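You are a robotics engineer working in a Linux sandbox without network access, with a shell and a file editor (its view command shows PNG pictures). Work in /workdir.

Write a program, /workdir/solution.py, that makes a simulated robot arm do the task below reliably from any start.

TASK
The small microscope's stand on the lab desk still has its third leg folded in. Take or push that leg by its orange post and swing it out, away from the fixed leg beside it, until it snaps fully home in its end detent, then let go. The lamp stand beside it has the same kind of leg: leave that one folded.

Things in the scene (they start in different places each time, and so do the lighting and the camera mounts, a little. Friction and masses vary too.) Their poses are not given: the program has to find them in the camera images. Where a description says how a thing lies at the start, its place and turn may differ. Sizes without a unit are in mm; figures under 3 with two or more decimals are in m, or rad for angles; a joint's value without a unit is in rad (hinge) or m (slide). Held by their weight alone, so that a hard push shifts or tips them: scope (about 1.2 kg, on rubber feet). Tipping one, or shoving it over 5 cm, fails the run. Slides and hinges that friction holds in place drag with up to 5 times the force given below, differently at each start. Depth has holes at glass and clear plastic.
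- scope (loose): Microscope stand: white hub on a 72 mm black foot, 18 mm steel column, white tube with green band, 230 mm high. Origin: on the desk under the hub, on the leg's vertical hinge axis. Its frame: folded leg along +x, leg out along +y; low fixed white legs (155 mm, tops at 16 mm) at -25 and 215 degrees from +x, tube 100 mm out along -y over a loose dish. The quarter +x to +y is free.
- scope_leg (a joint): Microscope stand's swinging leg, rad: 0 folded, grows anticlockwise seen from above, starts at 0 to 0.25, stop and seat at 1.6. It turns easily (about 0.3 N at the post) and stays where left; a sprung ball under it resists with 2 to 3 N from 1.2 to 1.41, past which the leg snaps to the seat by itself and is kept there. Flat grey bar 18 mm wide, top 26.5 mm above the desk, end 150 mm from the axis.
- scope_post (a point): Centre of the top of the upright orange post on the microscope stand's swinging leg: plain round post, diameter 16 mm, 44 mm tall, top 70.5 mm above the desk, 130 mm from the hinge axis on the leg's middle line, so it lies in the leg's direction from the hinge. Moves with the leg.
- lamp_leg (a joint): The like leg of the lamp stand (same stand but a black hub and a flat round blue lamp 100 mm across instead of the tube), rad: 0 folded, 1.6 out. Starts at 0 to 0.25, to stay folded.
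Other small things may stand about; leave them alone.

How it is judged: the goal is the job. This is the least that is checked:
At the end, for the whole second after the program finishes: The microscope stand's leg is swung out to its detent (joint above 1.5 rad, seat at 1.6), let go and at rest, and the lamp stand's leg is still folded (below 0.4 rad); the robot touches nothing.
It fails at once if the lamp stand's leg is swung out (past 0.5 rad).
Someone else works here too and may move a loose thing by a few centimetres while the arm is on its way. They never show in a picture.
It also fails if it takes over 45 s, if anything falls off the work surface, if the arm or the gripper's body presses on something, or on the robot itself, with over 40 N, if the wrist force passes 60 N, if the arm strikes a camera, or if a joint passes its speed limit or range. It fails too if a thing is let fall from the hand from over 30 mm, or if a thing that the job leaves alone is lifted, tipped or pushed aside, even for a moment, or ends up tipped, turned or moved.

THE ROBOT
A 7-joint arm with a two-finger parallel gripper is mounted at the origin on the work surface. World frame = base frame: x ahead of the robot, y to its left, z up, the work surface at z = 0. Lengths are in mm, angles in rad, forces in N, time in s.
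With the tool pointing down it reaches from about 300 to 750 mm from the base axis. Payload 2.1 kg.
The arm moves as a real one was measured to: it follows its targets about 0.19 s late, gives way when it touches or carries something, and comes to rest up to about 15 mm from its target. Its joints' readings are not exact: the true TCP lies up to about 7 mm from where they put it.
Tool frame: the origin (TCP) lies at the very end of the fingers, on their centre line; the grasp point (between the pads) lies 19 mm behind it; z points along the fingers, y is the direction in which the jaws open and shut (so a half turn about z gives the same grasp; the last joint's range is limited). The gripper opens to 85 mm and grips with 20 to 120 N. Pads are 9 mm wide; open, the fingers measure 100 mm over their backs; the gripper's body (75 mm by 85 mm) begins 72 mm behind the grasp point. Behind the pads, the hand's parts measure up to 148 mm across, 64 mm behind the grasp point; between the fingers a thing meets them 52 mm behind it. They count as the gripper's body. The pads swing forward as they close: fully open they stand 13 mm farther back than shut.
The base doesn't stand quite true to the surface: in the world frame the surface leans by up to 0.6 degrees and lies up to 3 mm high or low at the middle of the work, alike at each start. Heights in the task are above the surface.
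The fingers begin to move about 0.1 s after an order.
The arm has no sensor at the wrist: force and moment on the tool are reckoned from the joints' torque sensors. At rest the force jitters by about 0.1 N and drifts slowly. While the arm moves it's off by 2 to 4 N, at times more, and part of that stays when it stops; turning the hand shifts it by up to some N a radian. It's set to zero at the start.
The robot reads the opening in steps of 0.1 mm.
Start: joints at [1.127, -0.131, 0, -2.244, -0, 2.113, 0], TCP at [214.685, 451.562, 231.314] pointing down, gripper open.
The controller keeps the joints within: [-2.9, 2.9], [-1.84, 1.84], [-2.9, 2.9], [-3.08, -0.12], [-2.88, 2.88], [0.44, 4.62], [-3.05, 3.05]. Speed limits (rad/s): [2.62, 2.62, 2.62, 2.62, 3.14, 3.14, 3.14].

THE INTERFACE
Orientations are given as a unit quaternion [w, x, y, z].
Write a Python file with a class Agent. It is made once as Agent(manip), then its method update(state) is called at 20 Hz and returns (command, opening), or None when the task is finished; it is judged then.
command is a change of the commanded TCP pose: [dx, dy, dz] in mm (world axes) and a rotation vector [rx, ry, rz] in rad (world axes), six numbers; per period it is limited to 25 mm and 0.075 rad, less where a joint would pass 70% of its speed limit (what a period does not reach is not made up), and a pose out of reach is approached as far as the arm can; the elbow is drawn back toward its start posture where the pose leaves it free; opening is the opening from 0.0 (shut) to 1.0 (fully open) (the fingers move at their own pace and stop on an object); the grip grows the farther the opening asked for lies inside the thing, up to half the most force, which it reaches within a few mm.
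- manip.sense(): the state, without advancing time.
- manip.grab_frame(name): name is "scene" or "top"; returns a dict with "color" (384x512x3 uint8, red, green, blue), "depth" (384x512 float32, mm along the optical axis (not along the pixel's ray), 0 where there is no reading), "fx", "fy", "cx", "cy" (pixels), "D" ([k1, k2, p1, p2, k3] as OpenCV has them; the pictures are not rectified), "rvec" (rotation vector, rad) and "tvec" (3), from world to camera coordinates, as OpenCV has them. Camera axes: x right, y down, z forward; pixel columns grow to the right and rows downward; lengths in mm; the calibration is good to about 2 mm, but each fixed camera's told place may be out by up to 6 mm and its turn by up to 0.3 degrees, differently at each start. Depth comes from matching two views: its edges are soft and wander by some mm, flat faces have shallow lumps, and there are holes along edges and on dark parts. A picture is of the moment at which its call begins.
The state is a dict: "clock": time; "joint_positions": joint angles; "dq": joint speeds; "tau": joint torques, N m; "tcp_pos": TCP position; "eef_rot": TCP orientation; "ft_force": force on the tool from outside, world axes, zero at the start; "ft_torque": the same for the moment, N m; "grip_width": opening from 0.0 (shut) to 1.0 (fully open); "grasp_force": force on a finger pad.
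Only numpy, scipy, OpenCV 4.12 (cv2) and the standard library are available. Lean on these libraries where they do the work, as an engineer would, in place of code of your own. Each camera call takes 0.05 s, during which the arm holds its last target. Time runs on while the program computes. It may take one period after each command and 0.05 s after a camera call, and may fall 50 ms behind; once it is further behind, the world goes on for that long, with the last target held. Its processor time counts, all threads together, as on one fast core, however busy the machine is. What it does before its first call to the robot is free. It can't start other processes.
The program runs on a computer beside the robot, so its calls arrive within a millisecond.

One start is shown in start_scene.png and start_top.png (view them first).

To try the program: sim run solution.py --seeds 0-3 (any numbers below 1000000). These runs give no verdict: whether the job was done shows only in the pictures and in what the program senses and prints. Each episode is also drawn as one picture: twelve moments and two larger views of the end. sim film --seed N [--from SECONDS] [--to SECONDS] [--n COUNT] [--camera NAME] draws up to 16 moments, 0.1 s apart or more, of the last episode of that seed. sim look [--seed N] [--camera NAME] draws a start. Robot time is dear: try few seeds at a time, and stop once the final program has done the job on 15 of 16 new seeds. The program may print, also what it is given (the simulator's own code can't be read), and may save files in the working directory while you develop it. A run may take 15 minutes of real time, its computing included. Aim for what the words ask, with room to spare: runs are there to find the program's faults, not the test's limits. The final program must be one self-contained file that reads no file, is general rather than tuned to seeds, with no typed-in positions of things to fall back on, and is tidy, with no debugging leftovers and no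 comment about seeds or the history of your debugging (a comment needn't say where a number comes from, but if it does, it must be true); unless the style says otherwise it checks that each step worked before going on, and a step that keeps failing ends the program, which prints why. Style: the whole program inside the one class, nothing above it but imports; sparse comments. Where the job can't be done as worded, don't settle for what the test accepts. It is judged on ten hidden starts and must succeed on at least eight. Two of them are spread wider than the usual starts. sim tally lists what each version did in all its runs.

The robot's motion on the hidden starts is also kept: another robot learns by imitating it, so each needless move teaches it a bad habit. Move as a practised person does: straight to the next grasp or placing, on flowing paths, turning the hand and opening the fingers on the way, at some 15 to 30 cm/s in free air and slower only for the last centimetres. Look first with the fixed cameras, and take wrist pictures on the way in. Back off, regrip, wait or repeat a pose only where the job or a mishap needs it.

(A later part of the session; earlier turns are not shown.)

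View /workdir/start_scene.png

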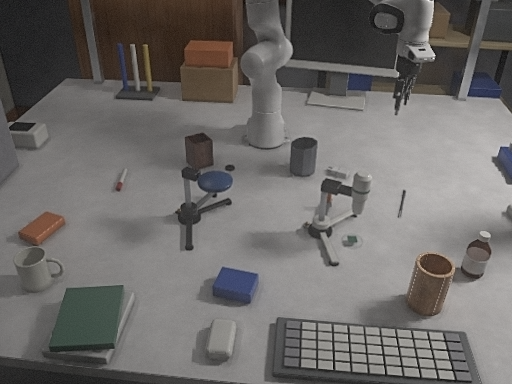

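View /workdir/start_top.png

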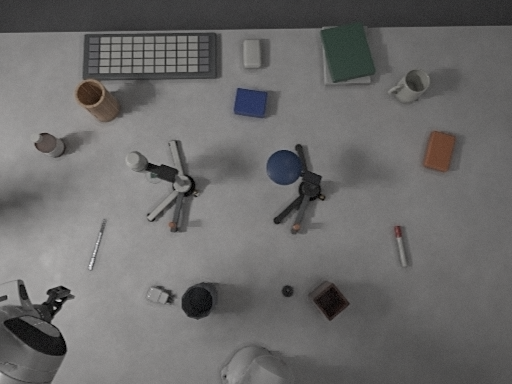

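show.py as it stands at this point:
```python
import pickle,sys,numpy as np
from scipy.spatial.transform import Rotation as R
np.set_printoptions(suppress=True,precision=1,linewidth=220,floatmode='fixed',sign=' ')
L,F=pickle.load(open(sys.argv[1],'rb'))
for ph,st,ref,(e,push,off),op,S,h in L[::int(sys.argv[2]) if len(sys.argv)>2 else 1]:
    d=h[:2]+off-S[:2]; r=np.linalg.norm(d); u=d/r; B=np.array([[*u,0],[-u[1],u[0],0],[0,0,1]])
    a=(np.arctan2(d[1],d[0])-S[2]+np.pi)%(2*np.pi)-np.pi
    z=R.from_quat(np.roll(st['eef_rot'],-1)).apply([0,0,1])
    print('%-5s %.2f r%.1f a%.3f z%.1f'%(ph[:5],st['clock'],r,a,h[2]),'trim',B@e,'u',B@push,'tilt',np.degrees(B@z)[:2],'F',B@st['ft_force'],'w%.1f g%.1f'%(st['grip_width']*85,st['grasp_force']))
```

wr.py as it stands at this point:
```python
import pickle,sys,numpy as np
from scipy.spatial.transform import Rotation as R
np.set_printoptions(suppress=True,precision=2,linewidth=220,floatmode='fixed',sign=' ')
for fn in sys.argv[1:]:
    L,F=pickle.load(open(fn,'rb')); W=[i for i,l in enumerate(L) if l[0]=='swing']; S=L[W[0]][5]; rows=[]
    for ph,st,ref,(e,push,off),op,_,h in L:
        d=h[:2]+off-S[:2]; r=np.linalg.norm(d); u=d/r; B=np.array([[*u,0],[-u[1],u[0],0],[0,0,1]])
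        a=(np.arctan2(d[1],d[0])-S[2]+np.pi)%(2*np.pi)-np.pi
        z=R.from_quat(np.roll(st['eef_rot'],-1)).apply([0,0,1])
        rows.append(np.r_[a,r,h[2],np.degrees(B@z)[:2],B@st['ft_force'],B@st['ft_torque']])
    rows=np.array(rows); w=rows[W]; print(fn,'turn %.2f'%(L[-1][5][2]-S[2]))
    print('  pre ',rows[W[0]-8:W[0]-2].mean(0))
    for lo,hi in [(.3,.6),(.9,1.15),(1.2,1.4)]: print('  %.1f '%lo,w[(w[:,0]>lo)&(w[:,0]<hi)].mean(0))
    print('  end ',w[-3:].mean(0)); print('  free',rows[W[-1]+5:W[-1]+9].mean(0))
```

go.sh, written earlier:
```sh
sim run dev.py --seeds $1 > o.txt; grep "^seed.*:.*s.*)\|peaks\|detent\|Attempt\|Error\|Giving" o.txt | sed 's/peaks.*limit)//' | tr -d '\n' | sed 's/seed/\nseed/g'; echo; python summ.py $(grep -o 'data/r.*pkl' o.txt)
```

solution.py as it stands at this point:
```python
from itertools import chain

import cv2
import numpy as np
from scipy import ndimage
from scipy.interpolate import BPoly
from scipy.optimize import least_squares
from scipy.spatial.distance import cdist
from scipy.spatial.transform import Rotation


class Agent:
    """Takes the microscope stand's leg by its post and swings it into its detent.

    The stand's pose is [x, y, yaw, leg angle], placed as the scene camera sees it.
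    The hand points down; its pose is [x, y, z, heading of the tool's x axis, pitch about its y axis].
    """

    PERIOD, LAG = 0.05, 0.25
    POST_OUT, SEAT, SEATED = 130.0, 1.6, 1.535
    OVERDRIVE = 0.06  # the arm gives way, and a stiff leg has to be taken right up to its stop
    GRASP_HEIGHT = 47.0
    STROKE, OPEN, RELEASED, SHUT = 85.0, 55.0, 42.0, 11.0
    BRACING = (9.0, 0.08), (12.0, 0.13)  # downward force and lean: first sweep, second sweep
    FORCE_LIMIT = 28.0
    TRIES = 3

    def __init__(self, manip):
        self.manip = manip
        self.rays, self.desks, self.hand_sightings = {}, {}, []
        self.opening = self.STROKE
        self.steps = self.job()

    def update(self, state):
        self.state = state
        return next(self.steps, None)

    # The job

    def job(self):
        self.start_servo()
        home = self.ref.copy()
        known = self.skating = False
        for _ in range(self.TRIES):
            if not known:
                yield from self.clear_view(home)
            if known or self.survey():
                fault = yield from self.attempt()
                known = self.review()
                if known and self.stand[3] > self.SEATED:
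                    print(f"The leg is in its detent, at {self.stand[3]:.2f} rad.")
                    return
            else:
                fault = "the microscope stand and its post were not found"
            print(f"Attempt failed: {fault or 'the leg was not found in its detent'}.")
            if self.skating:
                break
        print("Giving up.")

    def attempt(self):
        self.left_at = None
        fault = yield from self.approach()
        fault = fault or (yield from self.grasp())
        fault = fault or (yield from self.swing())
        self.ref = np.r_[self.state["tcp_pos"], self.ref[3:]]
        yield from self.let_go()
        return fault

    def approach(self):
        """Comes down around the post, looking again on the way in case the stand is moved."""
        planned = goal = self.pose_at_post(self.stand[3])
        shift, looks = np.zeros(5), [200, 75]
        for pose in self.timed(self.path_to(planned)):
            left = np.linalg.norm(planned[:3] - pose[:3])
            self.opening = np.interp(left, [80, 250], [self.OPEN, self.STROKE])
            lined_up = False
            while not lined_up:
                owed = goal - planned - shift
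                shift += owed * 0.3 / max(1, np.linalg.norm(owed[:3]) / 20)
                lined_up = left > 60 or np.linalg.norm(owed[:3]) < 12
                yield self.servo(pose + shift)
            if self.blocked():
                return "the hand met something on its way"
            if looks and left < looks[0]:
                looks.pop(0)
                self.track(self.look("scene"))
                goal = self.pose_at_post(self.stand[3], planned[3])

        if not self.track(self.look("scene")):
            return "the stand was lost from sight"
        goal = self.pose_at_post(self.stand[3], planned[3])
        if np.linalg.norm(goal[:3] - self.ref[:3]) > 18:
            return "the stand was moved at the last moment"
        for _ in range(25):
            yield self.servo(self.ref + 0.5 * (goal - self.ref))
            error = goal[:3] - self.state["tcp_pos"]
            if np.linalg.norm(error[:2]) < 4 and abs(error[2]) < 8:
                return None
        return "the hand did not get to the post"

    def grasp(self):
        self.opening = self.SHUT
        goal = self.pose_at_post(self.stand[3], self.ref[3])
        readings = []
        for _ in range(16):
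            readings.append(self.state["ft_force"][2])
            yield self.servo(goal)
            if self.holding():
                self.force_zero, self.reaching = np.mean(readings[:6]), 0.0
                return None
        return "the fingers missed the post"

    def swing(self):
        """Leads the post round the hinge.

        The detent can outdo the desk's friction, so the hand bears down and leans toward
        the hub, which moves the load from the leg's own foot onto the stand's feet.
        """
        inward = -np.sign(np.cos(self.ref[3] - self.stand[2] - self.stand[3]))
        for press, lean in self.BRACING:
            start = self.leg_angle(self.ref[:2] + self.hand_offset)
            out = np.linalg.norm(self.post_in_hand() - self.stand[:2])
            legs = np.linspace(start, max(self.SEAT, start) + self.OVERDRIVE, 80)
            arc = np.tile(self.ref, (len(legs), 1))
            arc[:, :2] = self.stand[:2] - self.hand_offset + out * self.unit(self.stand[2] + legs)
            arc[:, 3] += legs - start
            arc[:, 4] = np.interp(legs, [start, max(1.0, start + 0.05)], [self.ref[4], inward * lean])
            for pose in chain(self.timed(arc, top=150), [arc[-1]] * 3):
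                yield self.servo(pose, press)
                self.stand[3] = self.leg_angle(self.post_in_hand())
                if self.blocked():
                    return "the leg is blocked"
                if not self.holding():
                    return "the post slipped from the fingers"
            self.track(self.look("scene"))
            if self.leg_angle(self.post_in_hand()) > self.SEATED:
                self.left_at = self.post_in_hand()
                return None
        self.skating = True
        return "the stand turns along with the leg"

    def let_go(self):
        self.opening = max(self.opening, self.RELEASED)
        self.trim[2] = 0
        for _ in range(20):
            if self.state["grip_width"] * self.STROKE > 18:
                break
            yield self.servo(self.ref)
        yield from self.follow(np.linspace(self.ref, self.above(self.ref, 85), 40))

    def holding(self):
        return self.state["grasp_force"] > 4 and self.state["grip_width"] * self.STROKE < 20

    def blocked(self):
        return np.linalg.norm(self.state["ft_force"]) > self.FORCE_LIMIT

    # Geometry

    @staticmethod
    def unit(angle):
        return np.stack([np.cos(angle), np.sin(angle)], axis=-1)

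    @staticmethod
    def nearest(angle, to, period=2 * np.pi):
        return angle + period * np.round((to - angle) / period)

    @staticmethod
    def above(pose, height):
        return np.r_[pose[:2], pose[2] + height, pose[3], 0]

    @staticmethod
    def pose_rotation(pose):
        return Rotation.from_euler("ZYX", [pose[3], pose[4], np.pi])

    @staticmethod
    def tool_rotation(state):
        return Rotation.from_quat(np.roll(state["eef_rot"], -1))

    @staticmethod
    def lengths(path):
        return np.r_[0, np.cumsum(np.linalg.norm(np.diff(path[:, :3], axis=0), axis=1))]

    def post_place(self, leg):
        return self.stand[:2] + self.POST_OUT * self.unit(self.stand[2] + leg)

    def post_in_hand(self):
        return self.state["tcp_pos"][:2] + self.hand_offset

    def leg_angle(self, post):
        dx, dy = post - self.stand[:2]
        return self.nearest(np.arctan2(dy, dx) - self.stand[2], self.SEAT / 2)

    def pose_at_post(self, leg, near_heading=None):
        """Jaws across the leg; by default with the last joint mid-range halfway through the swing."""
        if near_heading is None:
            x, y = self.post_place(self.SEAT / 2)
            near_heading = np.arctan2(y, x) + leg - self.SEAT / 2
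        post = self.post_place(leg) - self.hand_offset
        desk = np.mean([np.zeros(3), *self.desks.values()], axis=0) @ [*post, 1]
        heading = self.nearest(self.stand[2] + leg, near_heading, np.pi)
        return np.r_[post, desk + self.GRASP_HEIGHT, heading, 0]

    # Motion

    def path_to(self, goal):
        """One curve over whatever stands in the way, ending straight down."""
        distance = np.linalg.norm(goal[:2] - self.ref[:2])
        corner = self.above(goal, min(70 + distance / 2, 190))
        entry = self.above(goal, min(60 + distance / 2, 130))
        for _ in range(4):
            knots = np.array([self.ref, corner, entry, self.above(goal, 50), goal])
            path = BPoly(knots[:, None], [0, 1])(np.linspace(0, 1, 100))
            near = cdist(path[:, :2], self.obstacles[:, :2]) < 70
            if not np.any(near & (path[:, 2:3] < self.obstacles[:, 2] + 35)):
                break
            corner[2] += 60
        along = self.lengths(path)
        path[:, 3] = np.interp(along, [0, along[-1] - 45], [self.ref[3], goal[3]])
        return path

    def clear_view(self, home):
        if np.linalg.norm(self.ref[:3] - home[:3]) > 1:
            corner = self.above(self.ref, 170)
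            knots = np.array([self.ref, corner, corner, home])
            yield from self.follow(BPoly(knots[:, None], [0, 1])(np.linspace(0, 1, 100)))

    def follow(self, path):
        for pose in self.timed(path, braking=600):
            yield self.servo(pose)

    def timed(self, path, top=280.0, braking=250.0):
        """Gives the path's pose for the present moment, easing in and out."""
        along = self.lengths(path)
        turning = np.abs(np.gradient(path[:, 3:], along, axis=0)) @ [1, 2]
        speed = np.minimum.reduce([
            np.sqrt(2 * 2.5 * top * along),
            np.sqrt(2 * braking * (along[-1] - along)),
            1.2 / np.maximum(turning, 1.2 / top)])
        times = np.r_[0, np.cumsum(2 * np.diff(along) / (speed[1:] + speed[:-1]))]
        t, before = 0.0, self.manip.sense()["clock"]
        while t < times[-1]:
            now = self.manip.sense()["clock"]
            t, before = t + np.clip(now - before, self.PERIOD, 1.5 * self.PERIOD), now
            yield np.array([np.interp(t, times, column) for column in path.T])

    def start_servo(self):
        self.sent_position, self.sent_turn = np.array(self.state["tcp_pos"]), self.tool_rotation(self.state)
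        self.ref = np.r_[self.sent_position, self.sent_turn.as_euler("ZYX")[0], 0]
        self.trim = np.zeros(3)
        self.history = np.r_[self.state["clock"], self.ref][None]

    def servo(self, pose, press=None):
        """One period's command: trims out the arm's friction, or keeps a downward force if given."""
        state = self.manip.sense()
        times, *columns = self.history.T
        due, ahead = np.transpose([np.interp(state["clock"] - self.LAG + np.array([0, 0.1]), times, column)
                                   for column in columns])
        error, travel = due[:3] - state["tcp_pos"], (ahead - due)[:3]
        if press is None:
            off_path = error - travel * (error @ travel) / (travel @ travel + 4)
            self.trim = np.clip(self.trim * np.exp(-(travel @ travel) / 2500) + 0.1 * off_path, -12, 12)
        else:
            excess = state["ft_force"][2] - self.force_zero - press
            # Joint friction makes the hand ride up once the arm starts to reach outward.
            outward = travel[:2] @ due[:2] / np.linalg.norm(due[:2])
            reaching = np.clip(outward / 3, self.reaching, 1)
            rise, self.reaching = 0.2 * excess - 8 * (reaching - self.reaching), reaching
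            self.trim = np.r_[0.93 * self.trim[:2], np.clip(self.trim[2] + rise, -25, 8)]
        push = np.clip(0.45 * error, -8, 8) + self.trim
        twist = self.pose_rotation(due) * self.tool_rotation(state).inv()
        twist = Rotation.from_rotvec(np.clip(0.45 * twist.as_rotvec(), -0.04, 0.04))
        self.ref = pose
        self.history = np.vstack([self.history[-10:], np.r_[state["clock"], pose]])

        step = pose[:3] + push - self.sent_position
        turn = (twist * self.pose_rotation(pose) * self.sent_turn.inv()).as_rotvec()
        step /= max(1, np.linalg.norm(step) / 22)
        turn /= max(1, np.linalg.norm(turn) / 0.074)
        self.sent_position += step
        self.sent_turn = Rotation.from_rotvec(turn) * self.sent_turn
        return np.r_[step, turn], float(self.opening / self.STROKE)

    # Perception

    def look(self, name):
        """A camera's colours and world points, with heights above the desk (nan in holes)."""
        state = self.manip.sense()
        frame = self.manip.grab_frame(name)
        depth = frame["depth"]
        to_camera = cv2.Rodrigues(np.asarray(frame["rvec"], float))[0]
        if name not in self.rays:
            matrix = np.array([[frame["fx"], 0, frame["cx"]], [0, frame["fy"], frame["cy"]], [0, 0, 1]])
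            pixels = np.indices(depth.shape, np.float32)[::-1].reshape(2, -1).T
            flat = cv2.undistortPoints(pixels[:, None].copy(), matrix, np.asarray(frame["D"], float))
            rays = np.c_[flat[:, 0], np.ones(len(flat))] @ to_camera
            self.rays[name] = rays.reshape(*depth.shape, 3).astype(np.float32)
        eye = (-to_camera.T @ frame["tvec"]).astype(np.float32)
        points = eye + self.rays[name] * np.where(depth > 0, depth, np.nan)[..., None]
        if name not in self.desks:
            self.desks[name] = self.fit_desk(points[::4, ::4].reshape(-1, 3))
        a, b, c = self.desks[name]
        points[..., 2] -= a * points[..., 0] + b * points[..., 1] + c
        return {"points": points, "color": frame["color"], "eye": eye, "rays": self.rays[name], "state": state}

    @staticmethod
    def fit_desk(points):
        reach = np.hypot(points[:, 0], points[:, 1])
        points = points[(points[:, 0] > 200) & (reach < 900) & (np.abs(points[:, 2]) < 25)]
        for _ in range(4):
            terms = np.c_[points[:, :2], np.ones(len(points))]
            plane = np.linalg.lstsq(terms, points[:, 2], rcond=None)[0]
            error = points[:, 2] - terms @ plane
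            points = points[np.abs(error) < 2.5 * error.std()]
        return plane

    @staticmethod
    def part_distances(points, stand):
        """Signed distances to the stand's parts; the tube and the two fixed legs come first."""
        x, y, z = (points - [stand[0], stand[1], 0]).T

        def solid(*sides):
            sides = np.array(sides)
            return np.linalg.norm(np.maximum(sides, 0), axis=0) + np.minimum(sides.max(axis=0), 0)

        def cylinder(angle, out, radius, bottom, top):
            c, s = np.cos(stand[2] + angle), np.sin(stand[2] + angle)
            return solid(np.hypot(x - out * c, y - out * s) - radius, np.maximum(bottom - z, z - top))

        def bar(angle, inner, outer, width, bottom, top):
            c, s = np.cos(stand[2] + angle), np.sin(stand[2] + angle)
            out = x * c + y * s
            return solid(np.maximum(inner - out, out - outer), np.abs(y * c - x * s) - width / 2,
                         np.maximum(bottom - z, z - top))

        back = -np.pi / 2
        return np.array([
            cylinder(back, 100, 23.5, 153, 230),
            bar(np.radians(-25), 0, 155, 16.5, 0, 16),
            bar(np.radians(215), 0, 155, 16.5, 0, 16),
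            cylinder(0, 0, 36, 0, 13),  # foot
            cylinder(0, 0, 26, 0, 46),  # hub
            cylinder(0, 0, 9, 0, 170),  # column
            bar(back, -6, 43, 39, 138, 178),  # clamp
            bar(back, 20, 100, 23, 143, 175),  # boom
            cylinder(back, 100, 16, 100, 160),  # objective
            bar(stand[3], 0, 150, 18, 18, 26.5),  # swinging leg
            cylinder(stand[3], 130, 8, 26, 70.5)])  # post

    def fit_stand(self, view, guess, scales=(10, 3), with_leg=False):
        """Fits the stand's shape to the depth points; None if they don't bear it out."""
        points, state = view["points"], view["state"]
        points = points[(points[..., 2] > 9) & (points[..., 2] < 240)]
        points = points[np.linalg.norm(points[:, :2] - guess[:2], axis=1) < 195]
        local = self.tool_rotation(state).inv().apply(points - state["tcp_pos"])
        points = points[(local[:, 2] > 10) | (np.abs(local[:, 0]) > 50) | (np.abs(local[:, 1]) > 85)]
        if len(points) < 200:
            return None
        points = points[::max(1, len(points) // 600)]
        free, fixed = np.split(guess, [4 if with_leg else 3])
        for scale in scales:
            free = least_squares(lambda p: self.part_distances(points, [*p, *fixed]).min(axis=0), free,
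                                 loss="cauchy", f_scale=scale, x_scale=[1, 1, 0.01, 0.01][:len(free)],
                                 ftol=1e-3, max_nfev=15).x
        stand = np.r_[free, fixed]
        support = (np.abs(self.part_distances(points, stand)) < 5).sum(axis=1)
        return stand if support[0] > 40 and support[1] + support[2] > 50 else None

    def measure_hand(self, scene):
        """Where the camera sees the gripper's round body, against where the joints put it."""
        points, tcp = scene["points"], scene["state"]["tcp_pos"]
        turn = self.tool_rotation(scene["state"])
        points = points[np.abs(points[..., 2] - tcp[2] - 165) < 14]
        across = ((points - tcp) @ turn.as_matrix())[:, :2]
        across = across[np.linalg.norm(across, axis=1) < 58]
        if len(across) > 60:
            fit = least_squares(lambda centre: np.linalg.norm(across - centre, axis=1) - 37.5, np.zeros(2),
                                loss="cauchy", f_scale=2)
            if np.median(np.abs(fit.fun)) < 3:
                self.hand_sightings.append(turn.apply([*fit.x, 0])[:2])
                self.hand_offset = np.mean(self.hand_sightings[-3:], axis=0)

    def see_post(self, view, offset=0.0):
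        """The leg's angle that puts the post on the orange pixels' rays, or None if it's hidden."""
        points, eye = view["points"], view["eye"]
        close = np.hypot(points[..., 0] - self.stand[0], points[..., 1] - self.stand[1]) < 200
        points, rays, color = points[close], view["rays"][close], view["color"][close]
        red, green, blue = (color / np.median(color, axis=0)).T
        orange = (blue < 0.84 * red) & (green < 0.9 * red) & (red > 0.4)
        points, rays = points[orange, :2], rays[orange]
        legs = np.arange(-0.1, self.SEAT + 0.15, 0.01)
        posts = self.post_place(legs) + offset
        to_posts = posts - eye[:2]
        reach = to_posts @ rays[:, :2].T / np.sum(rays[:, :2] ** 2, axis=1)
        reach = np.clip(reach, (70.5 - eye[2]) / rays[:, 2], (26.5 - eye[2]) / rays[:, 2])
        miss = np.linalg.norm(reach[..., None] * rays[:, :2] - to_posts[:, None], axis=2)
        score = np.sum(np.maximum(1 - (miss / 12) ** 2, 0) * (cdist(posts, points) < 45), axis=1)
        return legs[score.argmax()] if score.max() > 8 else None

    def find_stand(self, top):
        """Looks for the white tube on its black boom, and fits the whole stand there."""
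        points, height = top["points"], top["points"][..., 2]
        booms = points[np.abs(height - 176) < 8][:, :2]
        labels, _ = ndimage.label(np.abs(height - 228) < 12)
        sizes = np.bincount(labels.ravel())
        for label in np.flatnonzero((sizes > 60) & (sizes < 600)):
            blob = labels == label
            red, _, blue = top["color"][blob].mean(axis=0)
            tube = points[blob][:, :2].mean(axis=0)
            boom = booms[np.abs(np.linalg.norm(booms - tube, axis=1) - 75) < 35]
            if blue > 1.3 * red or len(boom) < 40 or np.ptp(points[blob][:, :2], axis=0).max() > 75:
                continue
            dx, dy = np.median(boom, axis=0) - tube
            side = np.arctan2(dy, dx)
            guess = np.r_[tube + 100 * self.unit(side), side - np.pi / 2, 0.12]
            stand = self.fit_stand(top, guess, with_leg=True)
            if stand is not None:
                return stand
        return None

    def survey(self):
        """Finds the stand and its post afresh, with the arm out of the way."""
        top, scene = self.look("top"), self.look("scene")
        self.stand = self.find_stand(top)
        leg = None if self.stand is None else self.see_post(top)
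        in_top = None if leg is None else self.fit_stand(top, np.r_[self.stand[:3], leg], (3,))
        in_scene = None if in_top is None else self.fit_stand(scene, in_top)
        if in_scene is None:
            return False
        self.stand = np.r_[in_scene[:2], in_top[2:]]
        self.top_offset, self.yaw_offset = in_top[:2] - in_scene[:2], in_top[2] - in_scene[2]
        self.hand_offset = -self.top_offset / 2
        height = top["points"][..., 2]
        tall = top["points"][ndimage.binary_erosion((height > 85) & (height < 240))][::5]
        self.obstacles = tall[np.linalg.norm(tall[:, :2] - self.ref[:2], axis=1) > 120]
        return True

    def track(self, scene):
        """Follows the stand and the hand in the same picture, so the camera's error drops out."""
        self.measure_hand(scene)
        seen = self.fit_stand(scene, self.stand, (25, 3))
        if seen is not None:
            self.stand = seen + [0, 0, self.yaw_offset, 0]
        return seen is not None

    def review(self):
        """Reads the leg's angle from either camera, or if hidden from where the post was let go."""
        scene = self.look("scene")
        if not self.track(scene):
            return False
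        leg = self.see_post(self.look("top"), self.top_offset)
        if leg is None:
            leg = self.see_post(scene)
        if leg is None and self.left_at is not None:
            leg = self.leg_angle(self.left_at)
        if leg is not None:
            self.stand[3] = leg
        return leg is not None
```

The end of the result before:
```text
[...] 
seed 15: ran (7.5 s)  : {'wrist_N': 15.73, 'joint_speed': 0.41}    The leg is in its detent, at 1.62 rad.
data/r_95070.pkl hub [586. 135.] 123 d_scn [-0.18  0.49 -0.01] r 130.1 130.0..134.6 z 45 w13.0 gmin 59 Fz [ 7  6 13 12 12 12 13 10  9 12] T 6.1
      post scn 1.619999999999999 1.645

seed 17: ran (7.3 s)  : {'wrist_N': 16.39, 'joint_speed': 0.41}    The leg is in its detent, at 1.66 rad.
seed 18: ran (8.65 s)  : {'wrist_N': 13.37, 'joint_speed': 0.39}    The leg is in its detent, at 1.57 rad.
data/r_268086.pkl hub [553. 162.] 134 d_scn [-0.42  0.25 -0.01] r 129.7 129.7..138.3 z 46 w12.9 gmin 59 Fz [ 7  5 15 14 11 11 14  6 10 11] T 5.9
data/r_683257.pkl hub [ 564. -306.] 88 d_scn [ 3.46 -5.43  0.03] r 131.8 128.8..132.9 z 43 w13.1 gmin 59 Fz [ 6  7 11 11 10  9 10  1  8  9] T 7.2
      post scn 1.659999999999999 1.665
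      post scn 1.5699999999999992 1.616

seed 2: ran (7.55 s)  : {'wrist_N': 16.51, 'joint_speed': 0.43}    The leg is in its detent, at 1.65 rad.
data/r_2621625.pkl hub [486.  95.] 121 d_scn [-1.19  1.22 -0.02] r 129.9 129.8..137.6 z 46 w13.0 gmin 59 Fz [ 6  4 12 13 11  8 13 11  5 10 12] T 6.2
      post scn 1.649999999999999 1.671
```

```bash
cd /workdir; sed -i 's|outward = travel\[:2\] @ due\[:2\] / np.linalg.norm(due\[:2\])|outward = np.linalg.norm(pose[:2]) - np.linalg.norm(ahead[:2])|; s|np.clip(outward / 3,|np.clip(outward / 5,|' solution.py
dist(){ echo "== seed $1 skip $2 delta $3 $4"; cat solution.py wrap.txt > dev.py; cat >> dev.py <<E
_A=Agent
class Agent(_A):
    n=0; first=True; lose=$4
    def survey(s):
        r=super().survey()
        if s.first:
            s.first=False; a=s.stand[2]+s.stand[3]; d=$3
            s.stand[:2]+=d[0]*s.unit(a)+d[1]*s.unit(a+np.pi/2); s.stand[2]+=d[2]
        return r
    def track(s,v):
        s.n+=1
        if s.n<=$2: s.measure_hand(v); return True
        return super().track(v)
    def review(s):
        if s.lose: s.lose=False; return False
        return super().review()
E
sh go.sh $1; }
dist 20 0 "(30,30,.15)" False; dist 21 1 "(-20,30,0.05)" False;  dist 22 2 "(0,30,0)" False; dist 23 3 "(30,0,0)" True; cp pics/*_22.png a.png
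```

```text
== seed 20 skip 0 delta (30,30,.15) False

seed 20: ran (8.9 s)  : {'wrist_N': 13.33, 'joint_speed': 0.4}    The leg is in its detent, at 1.58 rad.
data/r_2984888.pkl hub [ 527. -358.] 114 d_scn [ 0.4  -0.93  0.01] r 130.3 130.2..133.1 z 48 w12.9 gmin 59 Fz [ 8  7 12 10  8  7  8  8 10  9 13] T 7.5
== seed 21 skip 1 delta (-20,30,0.05) False

seed 21: ran (8.25 s)  : {'wrist_N': 12.19, 'joint_speed': 0.4}    The leg is in its detent, at 1.54 rad.
data/r_1268671.pkl hub [565. 280.] 101 d_scn [ 7.1  -4.63  0.03] r 131.9 130.3..136.1 z 51 w12.6 gmin 38 Fz [ 4  4 10  9  9  7  9 10  9  9  9] T 6.8
== seed 22 skip 2 delta (0,30,0) False

seed 22: ran (15.9 s)  : {'wrist_N': 18.18, 'joint_speed': 0.39}    Attempt failed: the stand was moved at the last moment.    The leg is in its detent, at 1.60 rad.
data/r_713404.pkl hub [711. -80.] 150 d_scn [ 1.38  0.96 -0.01] r 130.8 130.8..139.7 z 48 w12.9 gmin 59 Fz [ 8  7 10  8 11  9  9  9  9 11 12] T 14.5
== seed 23 skip 3 delta (30,0,0) True

seed 23: ran (13.95 s)  : {'wrist_N': 15.49, 'joint_speed': 0.41}    Attempt failed: the fingers missed the post.    The leg is in its detent, at 1.66 rad.
data/r_2241487.pkl hub [595. 198.] 142 d_scn [-0.55  1.   -0.01] r 130.3 130.2..136.2 z 47 w13.0 gmin 60 Fz [ 6  5 10 10  9 10 11  5  8  8 12] T 12.6
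```

```bash
cd /workdir; python show.py data/r_1268671.pkl 2 | sed -n 20,68p; python wr.py data/r_1268671.pkl
cat > sup.py <<'E'
import pickle,glob,numpy as np,cv2,os
from solution import Agent
np.set_printoptions(suppress=True,precision=2,linewidth=220)
for fn in sorted(glob.glob('data/r_*.pkl'),key=os.path.getmtime)[-18:]:
    L,F=pickle.load(open(fn,'rb'))
    class M:
        def sense(s): return s.f[1]
        def grab_frame(s,n): return s.f[2]
    class A(Agent):
        def part_distances(s,p,st): s.d=Agent.part_distances(p,st); return s.d
    m=M(); a=A(m); o=[]
    for f in F[:2]+F[-2:-1]:
        m.f=f; a.fit_stand(a.look(f[0]),np.r_[L[-1][5][:3],L[0][5][3] if f[1]['clock']<1 else 1.6]); o.append((abs(a.d[:3])<5).sum(1))
    print(fn,*o)
E
python sup.py
```

View /workdir/a.png

```text
appro 2.05 r136.3 a0.190 z167.5 trim [ 3.4 -3.3  0.1] u [ 5.1 -5.6  0.3] tilt [-0.6  0.3] F [ 0.0 -0.3  1.7] w58.9 g0.0
appro 2.20 r118.8 a0.451 z140.8 trim [ 2.3 -4.0  0.2] u [ 2.9 -6.3  0.8] tilt [-0.6  0.6] F [-1.0 -1.7  1.3] w55.1 g0.0
appro 2.30 r117.0 a0.426 z124.3 trim [ 2.1 -4.0  0.4] u [ 2.3 -6.0  0.2] tilt [-0.6  0.7] F [-1.8  0.1  0.6] w55.1 g0.0
appro 2.40 r117.0 a0.374 z110.6 trim [ 1.9 -3.6  0.8] u [ 2.1 -6.0  0.6] tilt [-0.5  0.7] F [-0.9  1.8 -0.6] w55.1 g0.0
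appro 2.50 r118.0 a0.293 z102.8 trim [ 1.9 -3.2  0.2] u [ 3.0 -6.6 -0.1] tilt [-0.7  0.6] F [-1.4  1.0  0.0] w55.1 g0.0
appro 2.60 r120.4 a0.191 z100.3 trim [ 2.4 -2.8  0.5] u [ 4.3 -5.5  1.3] tilt [-0.8 -0.0] F [-1.2  0.6  1.7] w55.1 g0.0
appro 2.70 r123.0 a0.122 z96.3 trim [ 3.0 -3.0  0.7] u [ 5.0 -4.4  3.3] tilt [-0.8 -0.3] F [-0.5 -1.5  1.7] w55.1 g0.0
appro 2.80 r124.4 a0.101 z87.2 trim [ 3.5 -3.1  0.7] u [ 5.4 -4.8 -0.7] tilt [-0.9  0.1] F [-1.6  0.2  0.9] w55.1 g0.0
appro 2.90 r125.2 a0.095 z75.8 trim [ 4.0 -3.7  0.8] u [ 5.8 -5.7 -0.9] tilt [-1.0  0.5] F [-1.6 -0.3  1.0] w55.1 g0.0
appro 3.00 r125.7 a0.086 z63.9 trim [ 4.6 -4.3  0.8] u [ 6.4 -6.1  0.2] tilt [-1.0  0.5] F [-0.2 -0.5  0.9] w55.1 g0.0
appro 3.10 r126.4 a0.079 z54.2 trim [ 5.3 -4.9  0.8] u [ 6.8 -6.5  1.6] tilt [-1.0  0.5] F [-1.3 -0.2  0.5] w55.1 g0.0
appro 3.25 r127.2 a0.075 z48.0 trim [ 5.8 -5.4  1.2] u [ 6.7 -6.6  2.6] tilt [-0.8  0.6] F [-0.6 -1.0  2.5] w55.1 g0.0
grasp 3.35 r128.3 a0.065 z48.6 trim [ 6.1 -5.7  1.6] u [ 6.5 -6.3  2.1] tilt [-0.7  0.5] F [-1.9  0.0  1.1] w55.1 g0.0
grasp 3.45 r129.7 a0.052 z50.2 trim [ 6.2 -5.6  1.6] u [ 6.1 -5.6  1.4] tilt [-0.5  0.3] F [ 0.5  0.2 -1.1] w49.1 g0.0
grasp 3.55 r130.9 a0.047 z51.0 trim [ 6.1 -5.5  1.4] u [ 5.6 -5.3  0.8] tilt [-0.3  0.3] F [ 0.2  0.9 -0.1] w34.2 g0.0
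grasp 3.65 r131.6 a0.049 z50.8 trim [ 5.8 -5.5  1.1] u [ 5.0 -5.4  0.7] tilt [-0.2  0.4] F [-0.2  2.4  0.5] w19.2 g0.5
swing 3.75 r131.8 a0.047 z51.0 trim [ 5.0 -4.7 -1.5] u [ 4.2 -4.6 -2.0] tilt [-0.0  0.4] F [-0.3  2.0  1.5] w12.0 g45.2
swing 3.85 r131.9 a0.048 z50.8 trim [ 4.3 -4.1 -3.9] u [ 3.5 -4.0 -4.3] tilt [ 0.1  0.4] F [-1.6  1.3  3.5] w12.0 g45.3
swing 3.95 r132.0 a0.048 z50.6 trim [ 3.7 -3.5 -5.6] u [ 3.7 -2.9 -5.9] tilt [ 0.1  0.5] F [-2.3  1.6  5.8] w12.0 g45.4
swing 4.05 r132.1 a0.049 z50.5 trim [ 3.2 -3.1 -6.1] u [ 3.1 -1.1 -6.4] tilt [ 0.0  0.4] F [-2.2  0.7  8.1] w12.0 g45.2
swing 4.15 r132.3 a0.070 z50.3 trim [ 2.7 -2.7 -5.8] u [ 2.4  1.4 -6.0] tilt [ 0.3  0.3] F [-3.9 -0.9  9.9] w12.0 g45.5
swing 4.25 r132.8 a0.126 z50.3 trim [ 2.2 -2.5 -5.5] u [ 1.6  3.3 -5.7] tilt [ 0.8  0.3] F [-1.3  0.2 10.1] w11.9 g42.6
swing 4.35 r133.3 a0.213 z50.2 trim [ 1.7 -2.3 -5.4] u [ 0.7  4.4 -5.5] tilt [ 1.5  0.3] F [-0.7 -2.6 10.3] w11.9 g39.7
swing 4.45 r133.5 a0.317 z50.1 trim [ 1.3 -2.1 -5.5] u [ 0.2  4.5 -5.6] tilt [ 2.2  0.3] F [-0.9 -2.1  9.4] w11.9 g39.9
swing 4.55 r133.9 a0.428 z50.1 trim [ 0.9 -2.0 -5.7] u [-0.3  4.2 -5.8] tilt [ 2.8  0.3] F [ 0.2 -1.9  8.4] w11.9 g40.7
swing 4.65 r134.2 a0.539 z50.0 trim [ 0.6 -1.8 -6.2] u [-0.7  3.9 -6.3] tilt [ 3.4  0.4] F [ 3.0 -2.6  8.4] w11.9 g43.3
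swing 4.75 r134.5 a0.648 z50.0 trim [ 0.3 -1.6 -6.9] u [-1.1  3.7 -7.0] tilt [ 3.9  0.4] F [ 1.7 -2.4  7.5] w11.9 g43.8
swing 4.85 r134.9 a0.755 z49.9 trim [ 0.1 -1.4 -7.0] u [-1.4  3.6 -7.0] tilt [ 4.4  0.5] F [ 4.0 -2.3  9.3] w11.9 g44.2
swing 4.95 r135.2 a0.863 z49.9 trim [-0.0 -1.2 -6.9] u [-1.7  3.5 -6.9] tilt [ 4.9  0.6] F [ 5.1 -2.7 10.0] w11.9 g44.5
swing 5.05 r135.7 a0.971 z49.7 trim [-0.1 -1.0 -6.8] u [-2.0  3.7 -6.8] tilt [ 5.4  0.5] F [ 5.0 -2.3 10.0] w11.9 g40.3
swing 5.15 r136.1 a1.083 z49.7 trim [-0.2 -0.9 -6.5] u [-2.3  4.0 -6.4] tilt [ 5.7  0.3] F [ 6.7 -2.8 10.4] w11.9 g40.6
swing 5.25 r135.5 a1.204 z49.7 trim [-0.3 -0.7 -6.6] u [-2.0  3.7 -6.5] tilt [ 5.8  0.3] F [ 5.0 -3.8  8.4] w11.9 g38.7
swing 5.35 r134.3 a1.326 z49.8 trim [-0.3 -0.6 -7.0] u [-1.5  3.1 -6.9] tilt [ 5.8  0.1] F [ 3.3 -3.0  7.4] w11.9 g38.6
swing 5.45 r131.0 a1.424 z49.7 trim [-0.3 -0.5 -7.3] u [ 0.0  2.8 -7.3] tilt [ 5.4 -0.2] F [ 3.2 -2.6  8.7] w11.8 g38.4
swing 5.55 r130.3 a1.505 z49.8 trim [-0.3 -0.4 -7.2] u [ 0.3  2.5 -7.2] tilt [ 5.3 -0.3] F [ 4.1 -2.3 10.1] w11.8 g38.6
swing 5.65 r131.1 a1.561 z49.8 trim [-0.3 -0.3 -7.7] u [ 0.0  2.4 -7.7] tilt [ 5.3 -0.3] F [ 3.7 -1.8  7.4] w11.8 g38.2
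swing 5.75 r131.5 a1.597 z49.8 trim [-0.3 -0.3 -8.0] u [-0.1  2.4 -7.9] tilt [ 5.3 -0.3] F [ 2.1 -1.2  8.5] w11.8 g38.3
let_g 5.85 r137.9 a1.536 z49.8 trim [-0.3  0.3  0.0] u [-0.3  2.6  0.0] tilt [ 5.3 -0.1] F [ 2.9 -0.3  8.2] w11.8 g38.3
let_g 6.00 r137.9 a1.543 z49.8 trim [-0.3  0.9  0.0] u [-0.3  3.1  0.0] tilt [ 5.3 -0.1] F [ 3.0  0.0  8.5] w11.8 g38.2
let_g 6.10 r137.9 a1.543 z49.8 trim [-0.3  1.0 -0.0] u [-0.3  1.9 -0.0] tilt [ 5.3 -0.1] F [-0.8 -0.0  0.1] w25.2 g0.0
let_g 6.20 r137.7 a1.542 z49.9 trim [-0.3  0.8 -0.0] u [-0.1  0.4 -0.1] tilt [ 5.2 -0.1] F [ 0.1  0.2  0.1] w40.1 g0.0
let_g 6.30 r137.7 a1.539 z49.9 trim [-0.2  0.7 -0.0] u [-0.1  0.4 -0.1] tilt [ 5.2 -0.1] F [ 0.2  0.7 -0.4] w42.1 g0.0
let_g 6.40 r137.3 a1.530 z51.0 trim [-0.1  0.7 -0.0] u [ 0.1  1.0  1.1] tilt [ 5.1 -0.1] F [ 0.2  1.8 -1.9] w42.1 g0.0
let_g 6.50 r134.3 a1.515 z57.3 trim [ 0.4  1.0  0.0] u [ 2.0  2.3  2.9] tilt [ 4.4 -0.1] F [-1.2 -0.2 -3.0] w42.1 g0.0
let_g 6.60 r128.9 a1.499 z71.7 trim [ 1.7  1.5  0.0] u [ 5.7  3.8  4.3] tilt [ 3.1 -0.3] F [-0.8  0.6 -0.7] w42.1 g0.0
let_g 6.70 r126.2 a1.496 z92.4 trim [ 3.4  2.2  0.0] u [ 8.6  4.7  4.8] tilt [ 2.0 -0.5] F [-0.9 -0.1 -1.1] w42.1 g0.0
let_g 6.80 r127.0 a1.503 z113.6 trim [ 5.2  2.9  0.1] u [ 10.1   4.9   2.8] tilt [ 1.1 -0.5] F [-1.2  0.8 -0.5] w42.1 g0.0
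data/r_1268671.pkl turn 0.03
  pre  [  0.06 129.32  49.68  -0.52   0.41  -0.76   0.25   0.19  -0.18  -0.14  -0.04]
  0.3  [  0.46 133.96  50.08   2.93   0.33   1.21  -2.34   8.26   0.00  -0.42  -0.43]
  0.9  [  1.03 135.80  49.75   5.52   0.40   5.46  -2.57   9.68  -0.24  -1.85  -0.31]
  1.2  [  1.29 134.28  49.76   5.76   0.15   4.34  -3.01   8.13  -0.35  -1.45  -0.35]
  end  [  1.60 131.49  49.79   5.33  -0.29   2.66  -1.32   8.99   0.05  -1.15  -0.36]
  free [  1.64 131.66  49.88   5.25  -0.36  -0.08   0.27   0.14  -0.06   0.12   0.03]
data/r_09364.pkl [111  71  25] [176  64  77] [266 100 114]
data/r_00100.pkl [140 106  50] [146  38  74] [142  42  70]
data/r_26185.pkl [111  72  32] [149  50  77] [157  60  76]
data/r_18109.pkl [167 117  45] [158  60  78] [158  60  77]
data/r_00950.pkl [103  70  59] [145  64  75] [120  38  60]
data/r_02680.pkl [105  75  75] [148  39  76] [148  38  69]
data/r_10598.pkl [160 105  41] [161  45  74] [164  48  73]
data/r_18601.pkl [166 106  43] [154  56  80] [247  81 107]
data/r_06832.pkl [111  72  36] [147  61  73] [141  62  68]
data/r_936458.pkl [111  71  25] [176  64  77] [176  64  81]
data/r_95070.pkl [106  70  58] [149  64  75] [117  38  58]
data/r_268086.pkl [103  72  70] [148  39  76] [151  46  74]
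data/r_683257.pkl [112  73  37] [146  59  69] [145  61  70]
data/r_2621625.pkl [147  91  96] [134  50  66] [126  58  59]
data/r_2984888.pkl [112  74  31] [181  89  99] [166  94 105]
data/r_1268671.pkl [118  64  78] [145  64  65] [149  76  56]
data/r_713404.pkl [105  71  26] [130  26  67] [132  29  71]
data/r_2241487.pkl [101  70  65] [153  38  72] [151  42  81]
```

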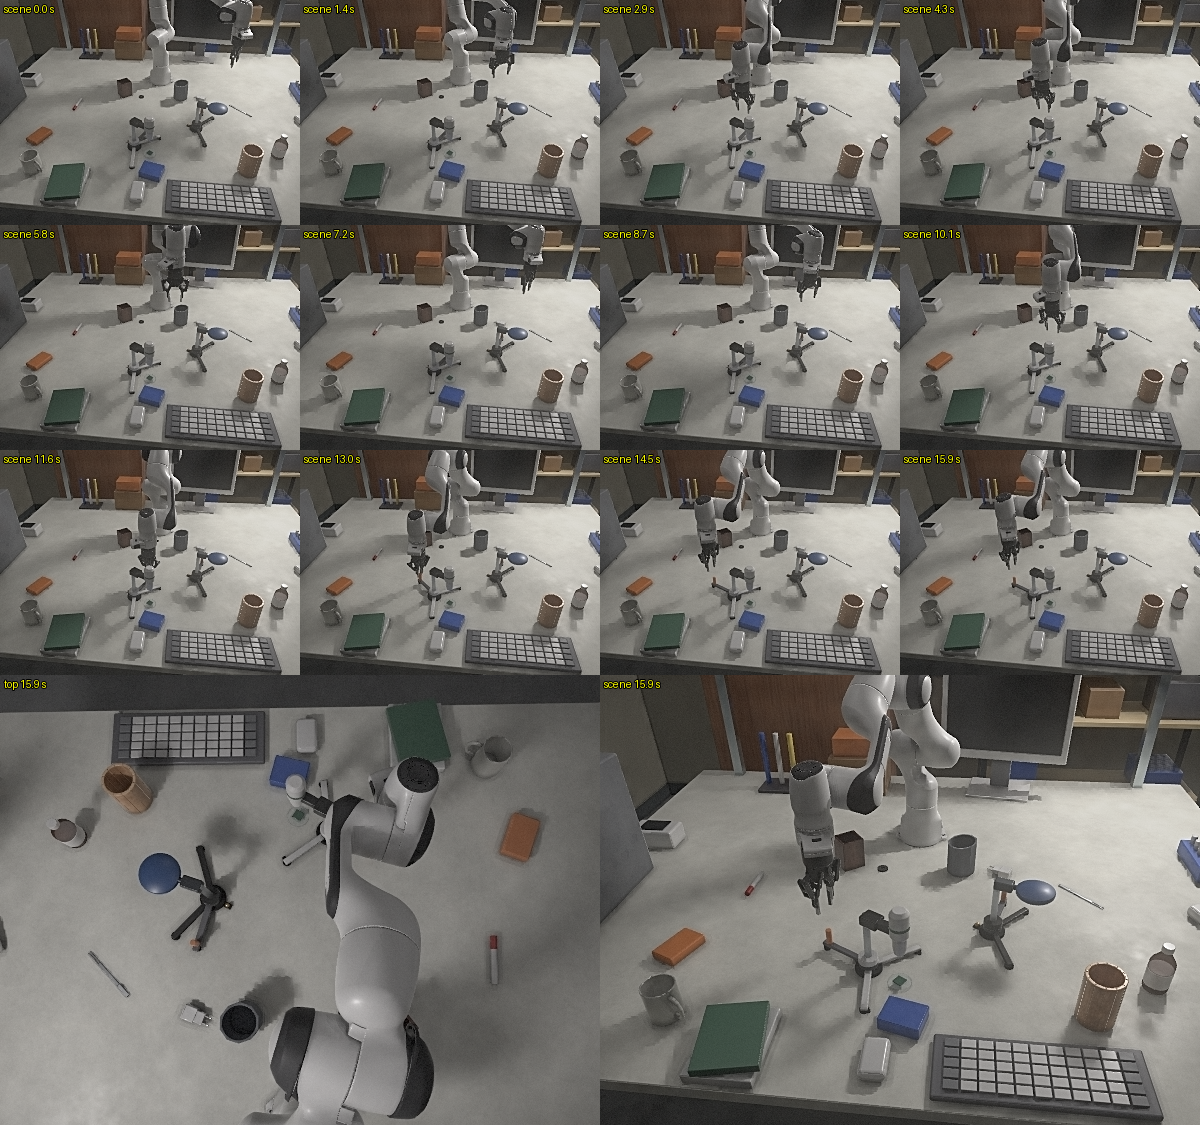

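```bash
cd /workdir; cat > bias.py <<'E'
import pickle,glob,numpy as np,cv2,os
from solution import Agent
np.set_printoptions(suppress=True,precision=1,linewidth=220)
for fn in sorted(glob.glob('data/r_*.pkl'),key=os.path.getmtime):
    L,F=pickle.load(open(fn,'rb'))
    class M:
        def sense(s): return s.f[1]
        def grab_frame(s,n): return s.f[2]
    m=M(); a=Agent(m); W=[l for l in L if l[0]=='swing']; S=W[0][5]
    def lat(f,p):
        m.f=f; v=a.look('scene'); c=v['color'].astype(float); P=v['points']
        o=(np.linalg.norm(P[...,:2]-p,axis=2)<35)&(P[...,2]<80); o=cv2.dilate(o.astype('uint8'),np.ones((5,5)))>0
        o&=(c[...,2]<.72*c[...,0])&(c[...,0]>50)
        if o.sum()<25: return np.nan
        r=v['rays'][o][:,:2]; r/=np.linalg.norm(r,axis=1)[:,None]; d=p-v['eye'][:2]
        return np.mean(r[:,0]*d[1]-r[:,1]*d[0])
    Sc=[f for f in F if f[0]=='scene']; E=[l for l in L if l[0]=='let_g'][-1]; e=Sc[-2]
    r=np.array([[l[5][3],np.linalg.norm(l[6][:2]+l[3][2]-l[5][:2])] for l in W]); r=r[(r[:,0]>.3)&(r[:,0]<1.1)]
    print(fn[5:],S[:2],round(np.degrees(S[2])%360),'start dy %.1f'%lat(Sc[0],S[:2]+130*a.unit(S[2]+L[0][5][3])),'held dy %.1f'%lat(Sc[-1],e[1]['tcp_pos'][:2]+E[3][2]),'slope %.1f'%np.polyfit(*r.T,1)[0],'off',W[0][3][2],E[3][2],'w %.1f'%(W[4][1]['grip_width']*85))
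E
python bias.py
```

```text
Traceback (most recent call last):
  File "/workdir/bias.py", line 17, in <module>
    Sc=[f for f in F if f[0]=='scene']; E=[l for l in L if l[0]=='let_g'][-1]; e=Sc[-2]
                                          ~~~~~~~~~~~~~~~~~~~~~~~~~~~~~~~^^^^
IndexError: list index out of range
```

```bash
cd /workdir; sed -i "s/=='let_g'/=='let_go'/" bias.py; python bias.py
```

```text
Traceback (most recent call last):
  File "/workdir/bias.py", line 19, in <module>
    print(fn[5:],S[:2],round(np.degrees(S[2])%360),'start dy %.1f'%lat(Sc[0],S[:2]+130*a.unit(S[2]+L[0][5][3])),'held dy %.1f'%lat(Sc[-1],e[1]['tcp_pos'][:2]+E[3][2]),'slope %.1f'%np.polyfit(*r.T,1)[0],'off',W[0][3][2],E[3][2],'w %.1f'%(W[4][1]['grip_width']*85))
                                                                                                                                                                                    ~~~~~~~~~~^^^^^^^^
TypeError: expected non-empty vector for x
```

```bash
cd /workdir; sed -i "s/^    print(fn\[5/    if len(r)>2: print(fn[5/" bias.py; python bias.py
```

```text
r_15221.pkl [578.1 299.7] 112 start dy 1.8 held dy 3.5 slope 1.6 off [-7.6  2.6] [-7.2  1.8] w 12.2
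r_26216.pkl [475.8  99.1] 121 start dy -4.0 held dy -1.6 slope 4.6 off [-6.5  3.3] [-4.3  3.6] w 12.7
r_05143.pkl [591.8 326.9] 146 start dy nan held dy 2.9 slope 4.2 off [-6.6 -1.3] [-5.4 -0.1] w 12.9
r_27615.pkl [508.8 250.2] 154 start dy nan held dy 4.1 slope 3.3 off [ 1.9 -3.5] [ 3.4 -2.8] w 12.9
r_39121.pkl [595.7 272.9] 154 start dy nan held dy 4.9 slope 4.1 off [ 1.  -1.3] [ 2.7 -1.2] w 13.1
r_34865.pkl [637.2 186.1] 125 start dy nan held dy 5.0 slope 3.4 off [0.9 4.4] [1.  4.6] w 12.2
r_02682.pkl [ 669.3 -220.8] 128 start dy -0.4 held dy -3.3 slope 4.9 off [-1.2  4.1] [-1.2  5. ] w 12.3
r_07980.pkl [ 626.6 -233. ] 130 start dy 1.7 held dy 1.9 slope 1.6 off [-4.2 -2.4] [-3.6 -4.4] w 13.0
r_09364.pkl [ 630.2 -283.1] 120 start dy 0.5 held dy 0.8 slope 2.8 off [-3.   6.7] [-2.3  5.9] w 12.9
r_00100.pkl [ 636.4 -174.6] 149 start dy nan held dy 2.5 slope 2.6 off [0.9 4.5] [1.6 4.8] w 13.0
r_26185.pkl [ 653.7 -266.3] 151 start dy nan held dy 3.1 slope 5.0 off [-3.7  3.5] [-1.4  3. ] w 13.0
r_18109.pkl [ 613.  -231.7] 144 start dy 0.2 held dy 3.3 slope 3.2 off [3.1 3.9] [4.2 2.7] w 13.1
r_00950.pkl [582.9 135.2] 122 start dy nan held dy 4.3 slope 3.0 off [-3.1  4. ] [-2.2  3.4] w 12.9
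r_02680.pkl [563.4 154.9] 134 start dy nan held dy -0.6 slope 5.6 off [ 4.8 -2.2] [ 6.  -3.1] w 12.5
r_10598.pkl [ 636.4 -191.9] 148 start dy nan held dy 4.0 slope 4.2 off [2.2 6.7] [3.  7.6] w 13.0
r_18601.pkl [ 629.6 -214.9] 119 start dy -0.5 held dy -2.9 slope 1.7 off [-5.4  3.6] [-4.9  2.7] w 13.0
r_06832.pkl [ 561.1 -301.8] 88 start dy 1.1 held dy 0.1 slope -4.2 off [-1.1  7.3] [-1.5  6. ] w 13.1
r_936458.pkl [ 630.2 -283.1] 120 start dy 0.5 held dy 2.0 slope 1.9 off [-3.   6.7] [-2.5  6. ] w 12.9
r_95070.pkl [583. 135.] 122 start dy nan held dy 5.7 slope 3.3 off [-2.8  4.8] [-2.4  3.4] w 13.0
r_268086.pkl [563.4 154.9] 134 start dy nan held dy 7.1 slope 6.3 off [ 4.8 -2.2] [ 6.4 -2.5] w 12.5
r_683257.pkl [ 561.1 -301.8] 88 start dy 1.1 held dy 2.2 slope -4.1 off [-1.1  7.3] [-1.5  5.6] w 13.1
r_2621625.pkl [476.2  98.8] 122 start dy -0.3 held dy 6.1 slope 5.3 off [-6.5  3.5] [-4.5  3.4] w 12.9
r_2984888.pkl [ 524.1 -355.3] 113 start dy -0.4 held dy nan slope 2.0 off [-0.5  0.3] [-1.  -0.4] w 12.9
r_1268671.pkl [560.3 271.9] 101 start dy -2.4 held dy 6.1 slope 3.3 off [-2.  0.] [-1.6 -1.9] w 12.0
r_713404.pkl [708.  -72.4] 150 start dy nan held dy 6.7 slope 6.2 off [-2.8  5.8] [-1.9  7.5] w 12.3
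r_2241487.pkl [591.1 207.1] 141 start dy nan held dy 4.0 slope 4.9 off [-6.8  5.4] [-5.2  5.6] w 12.9
```

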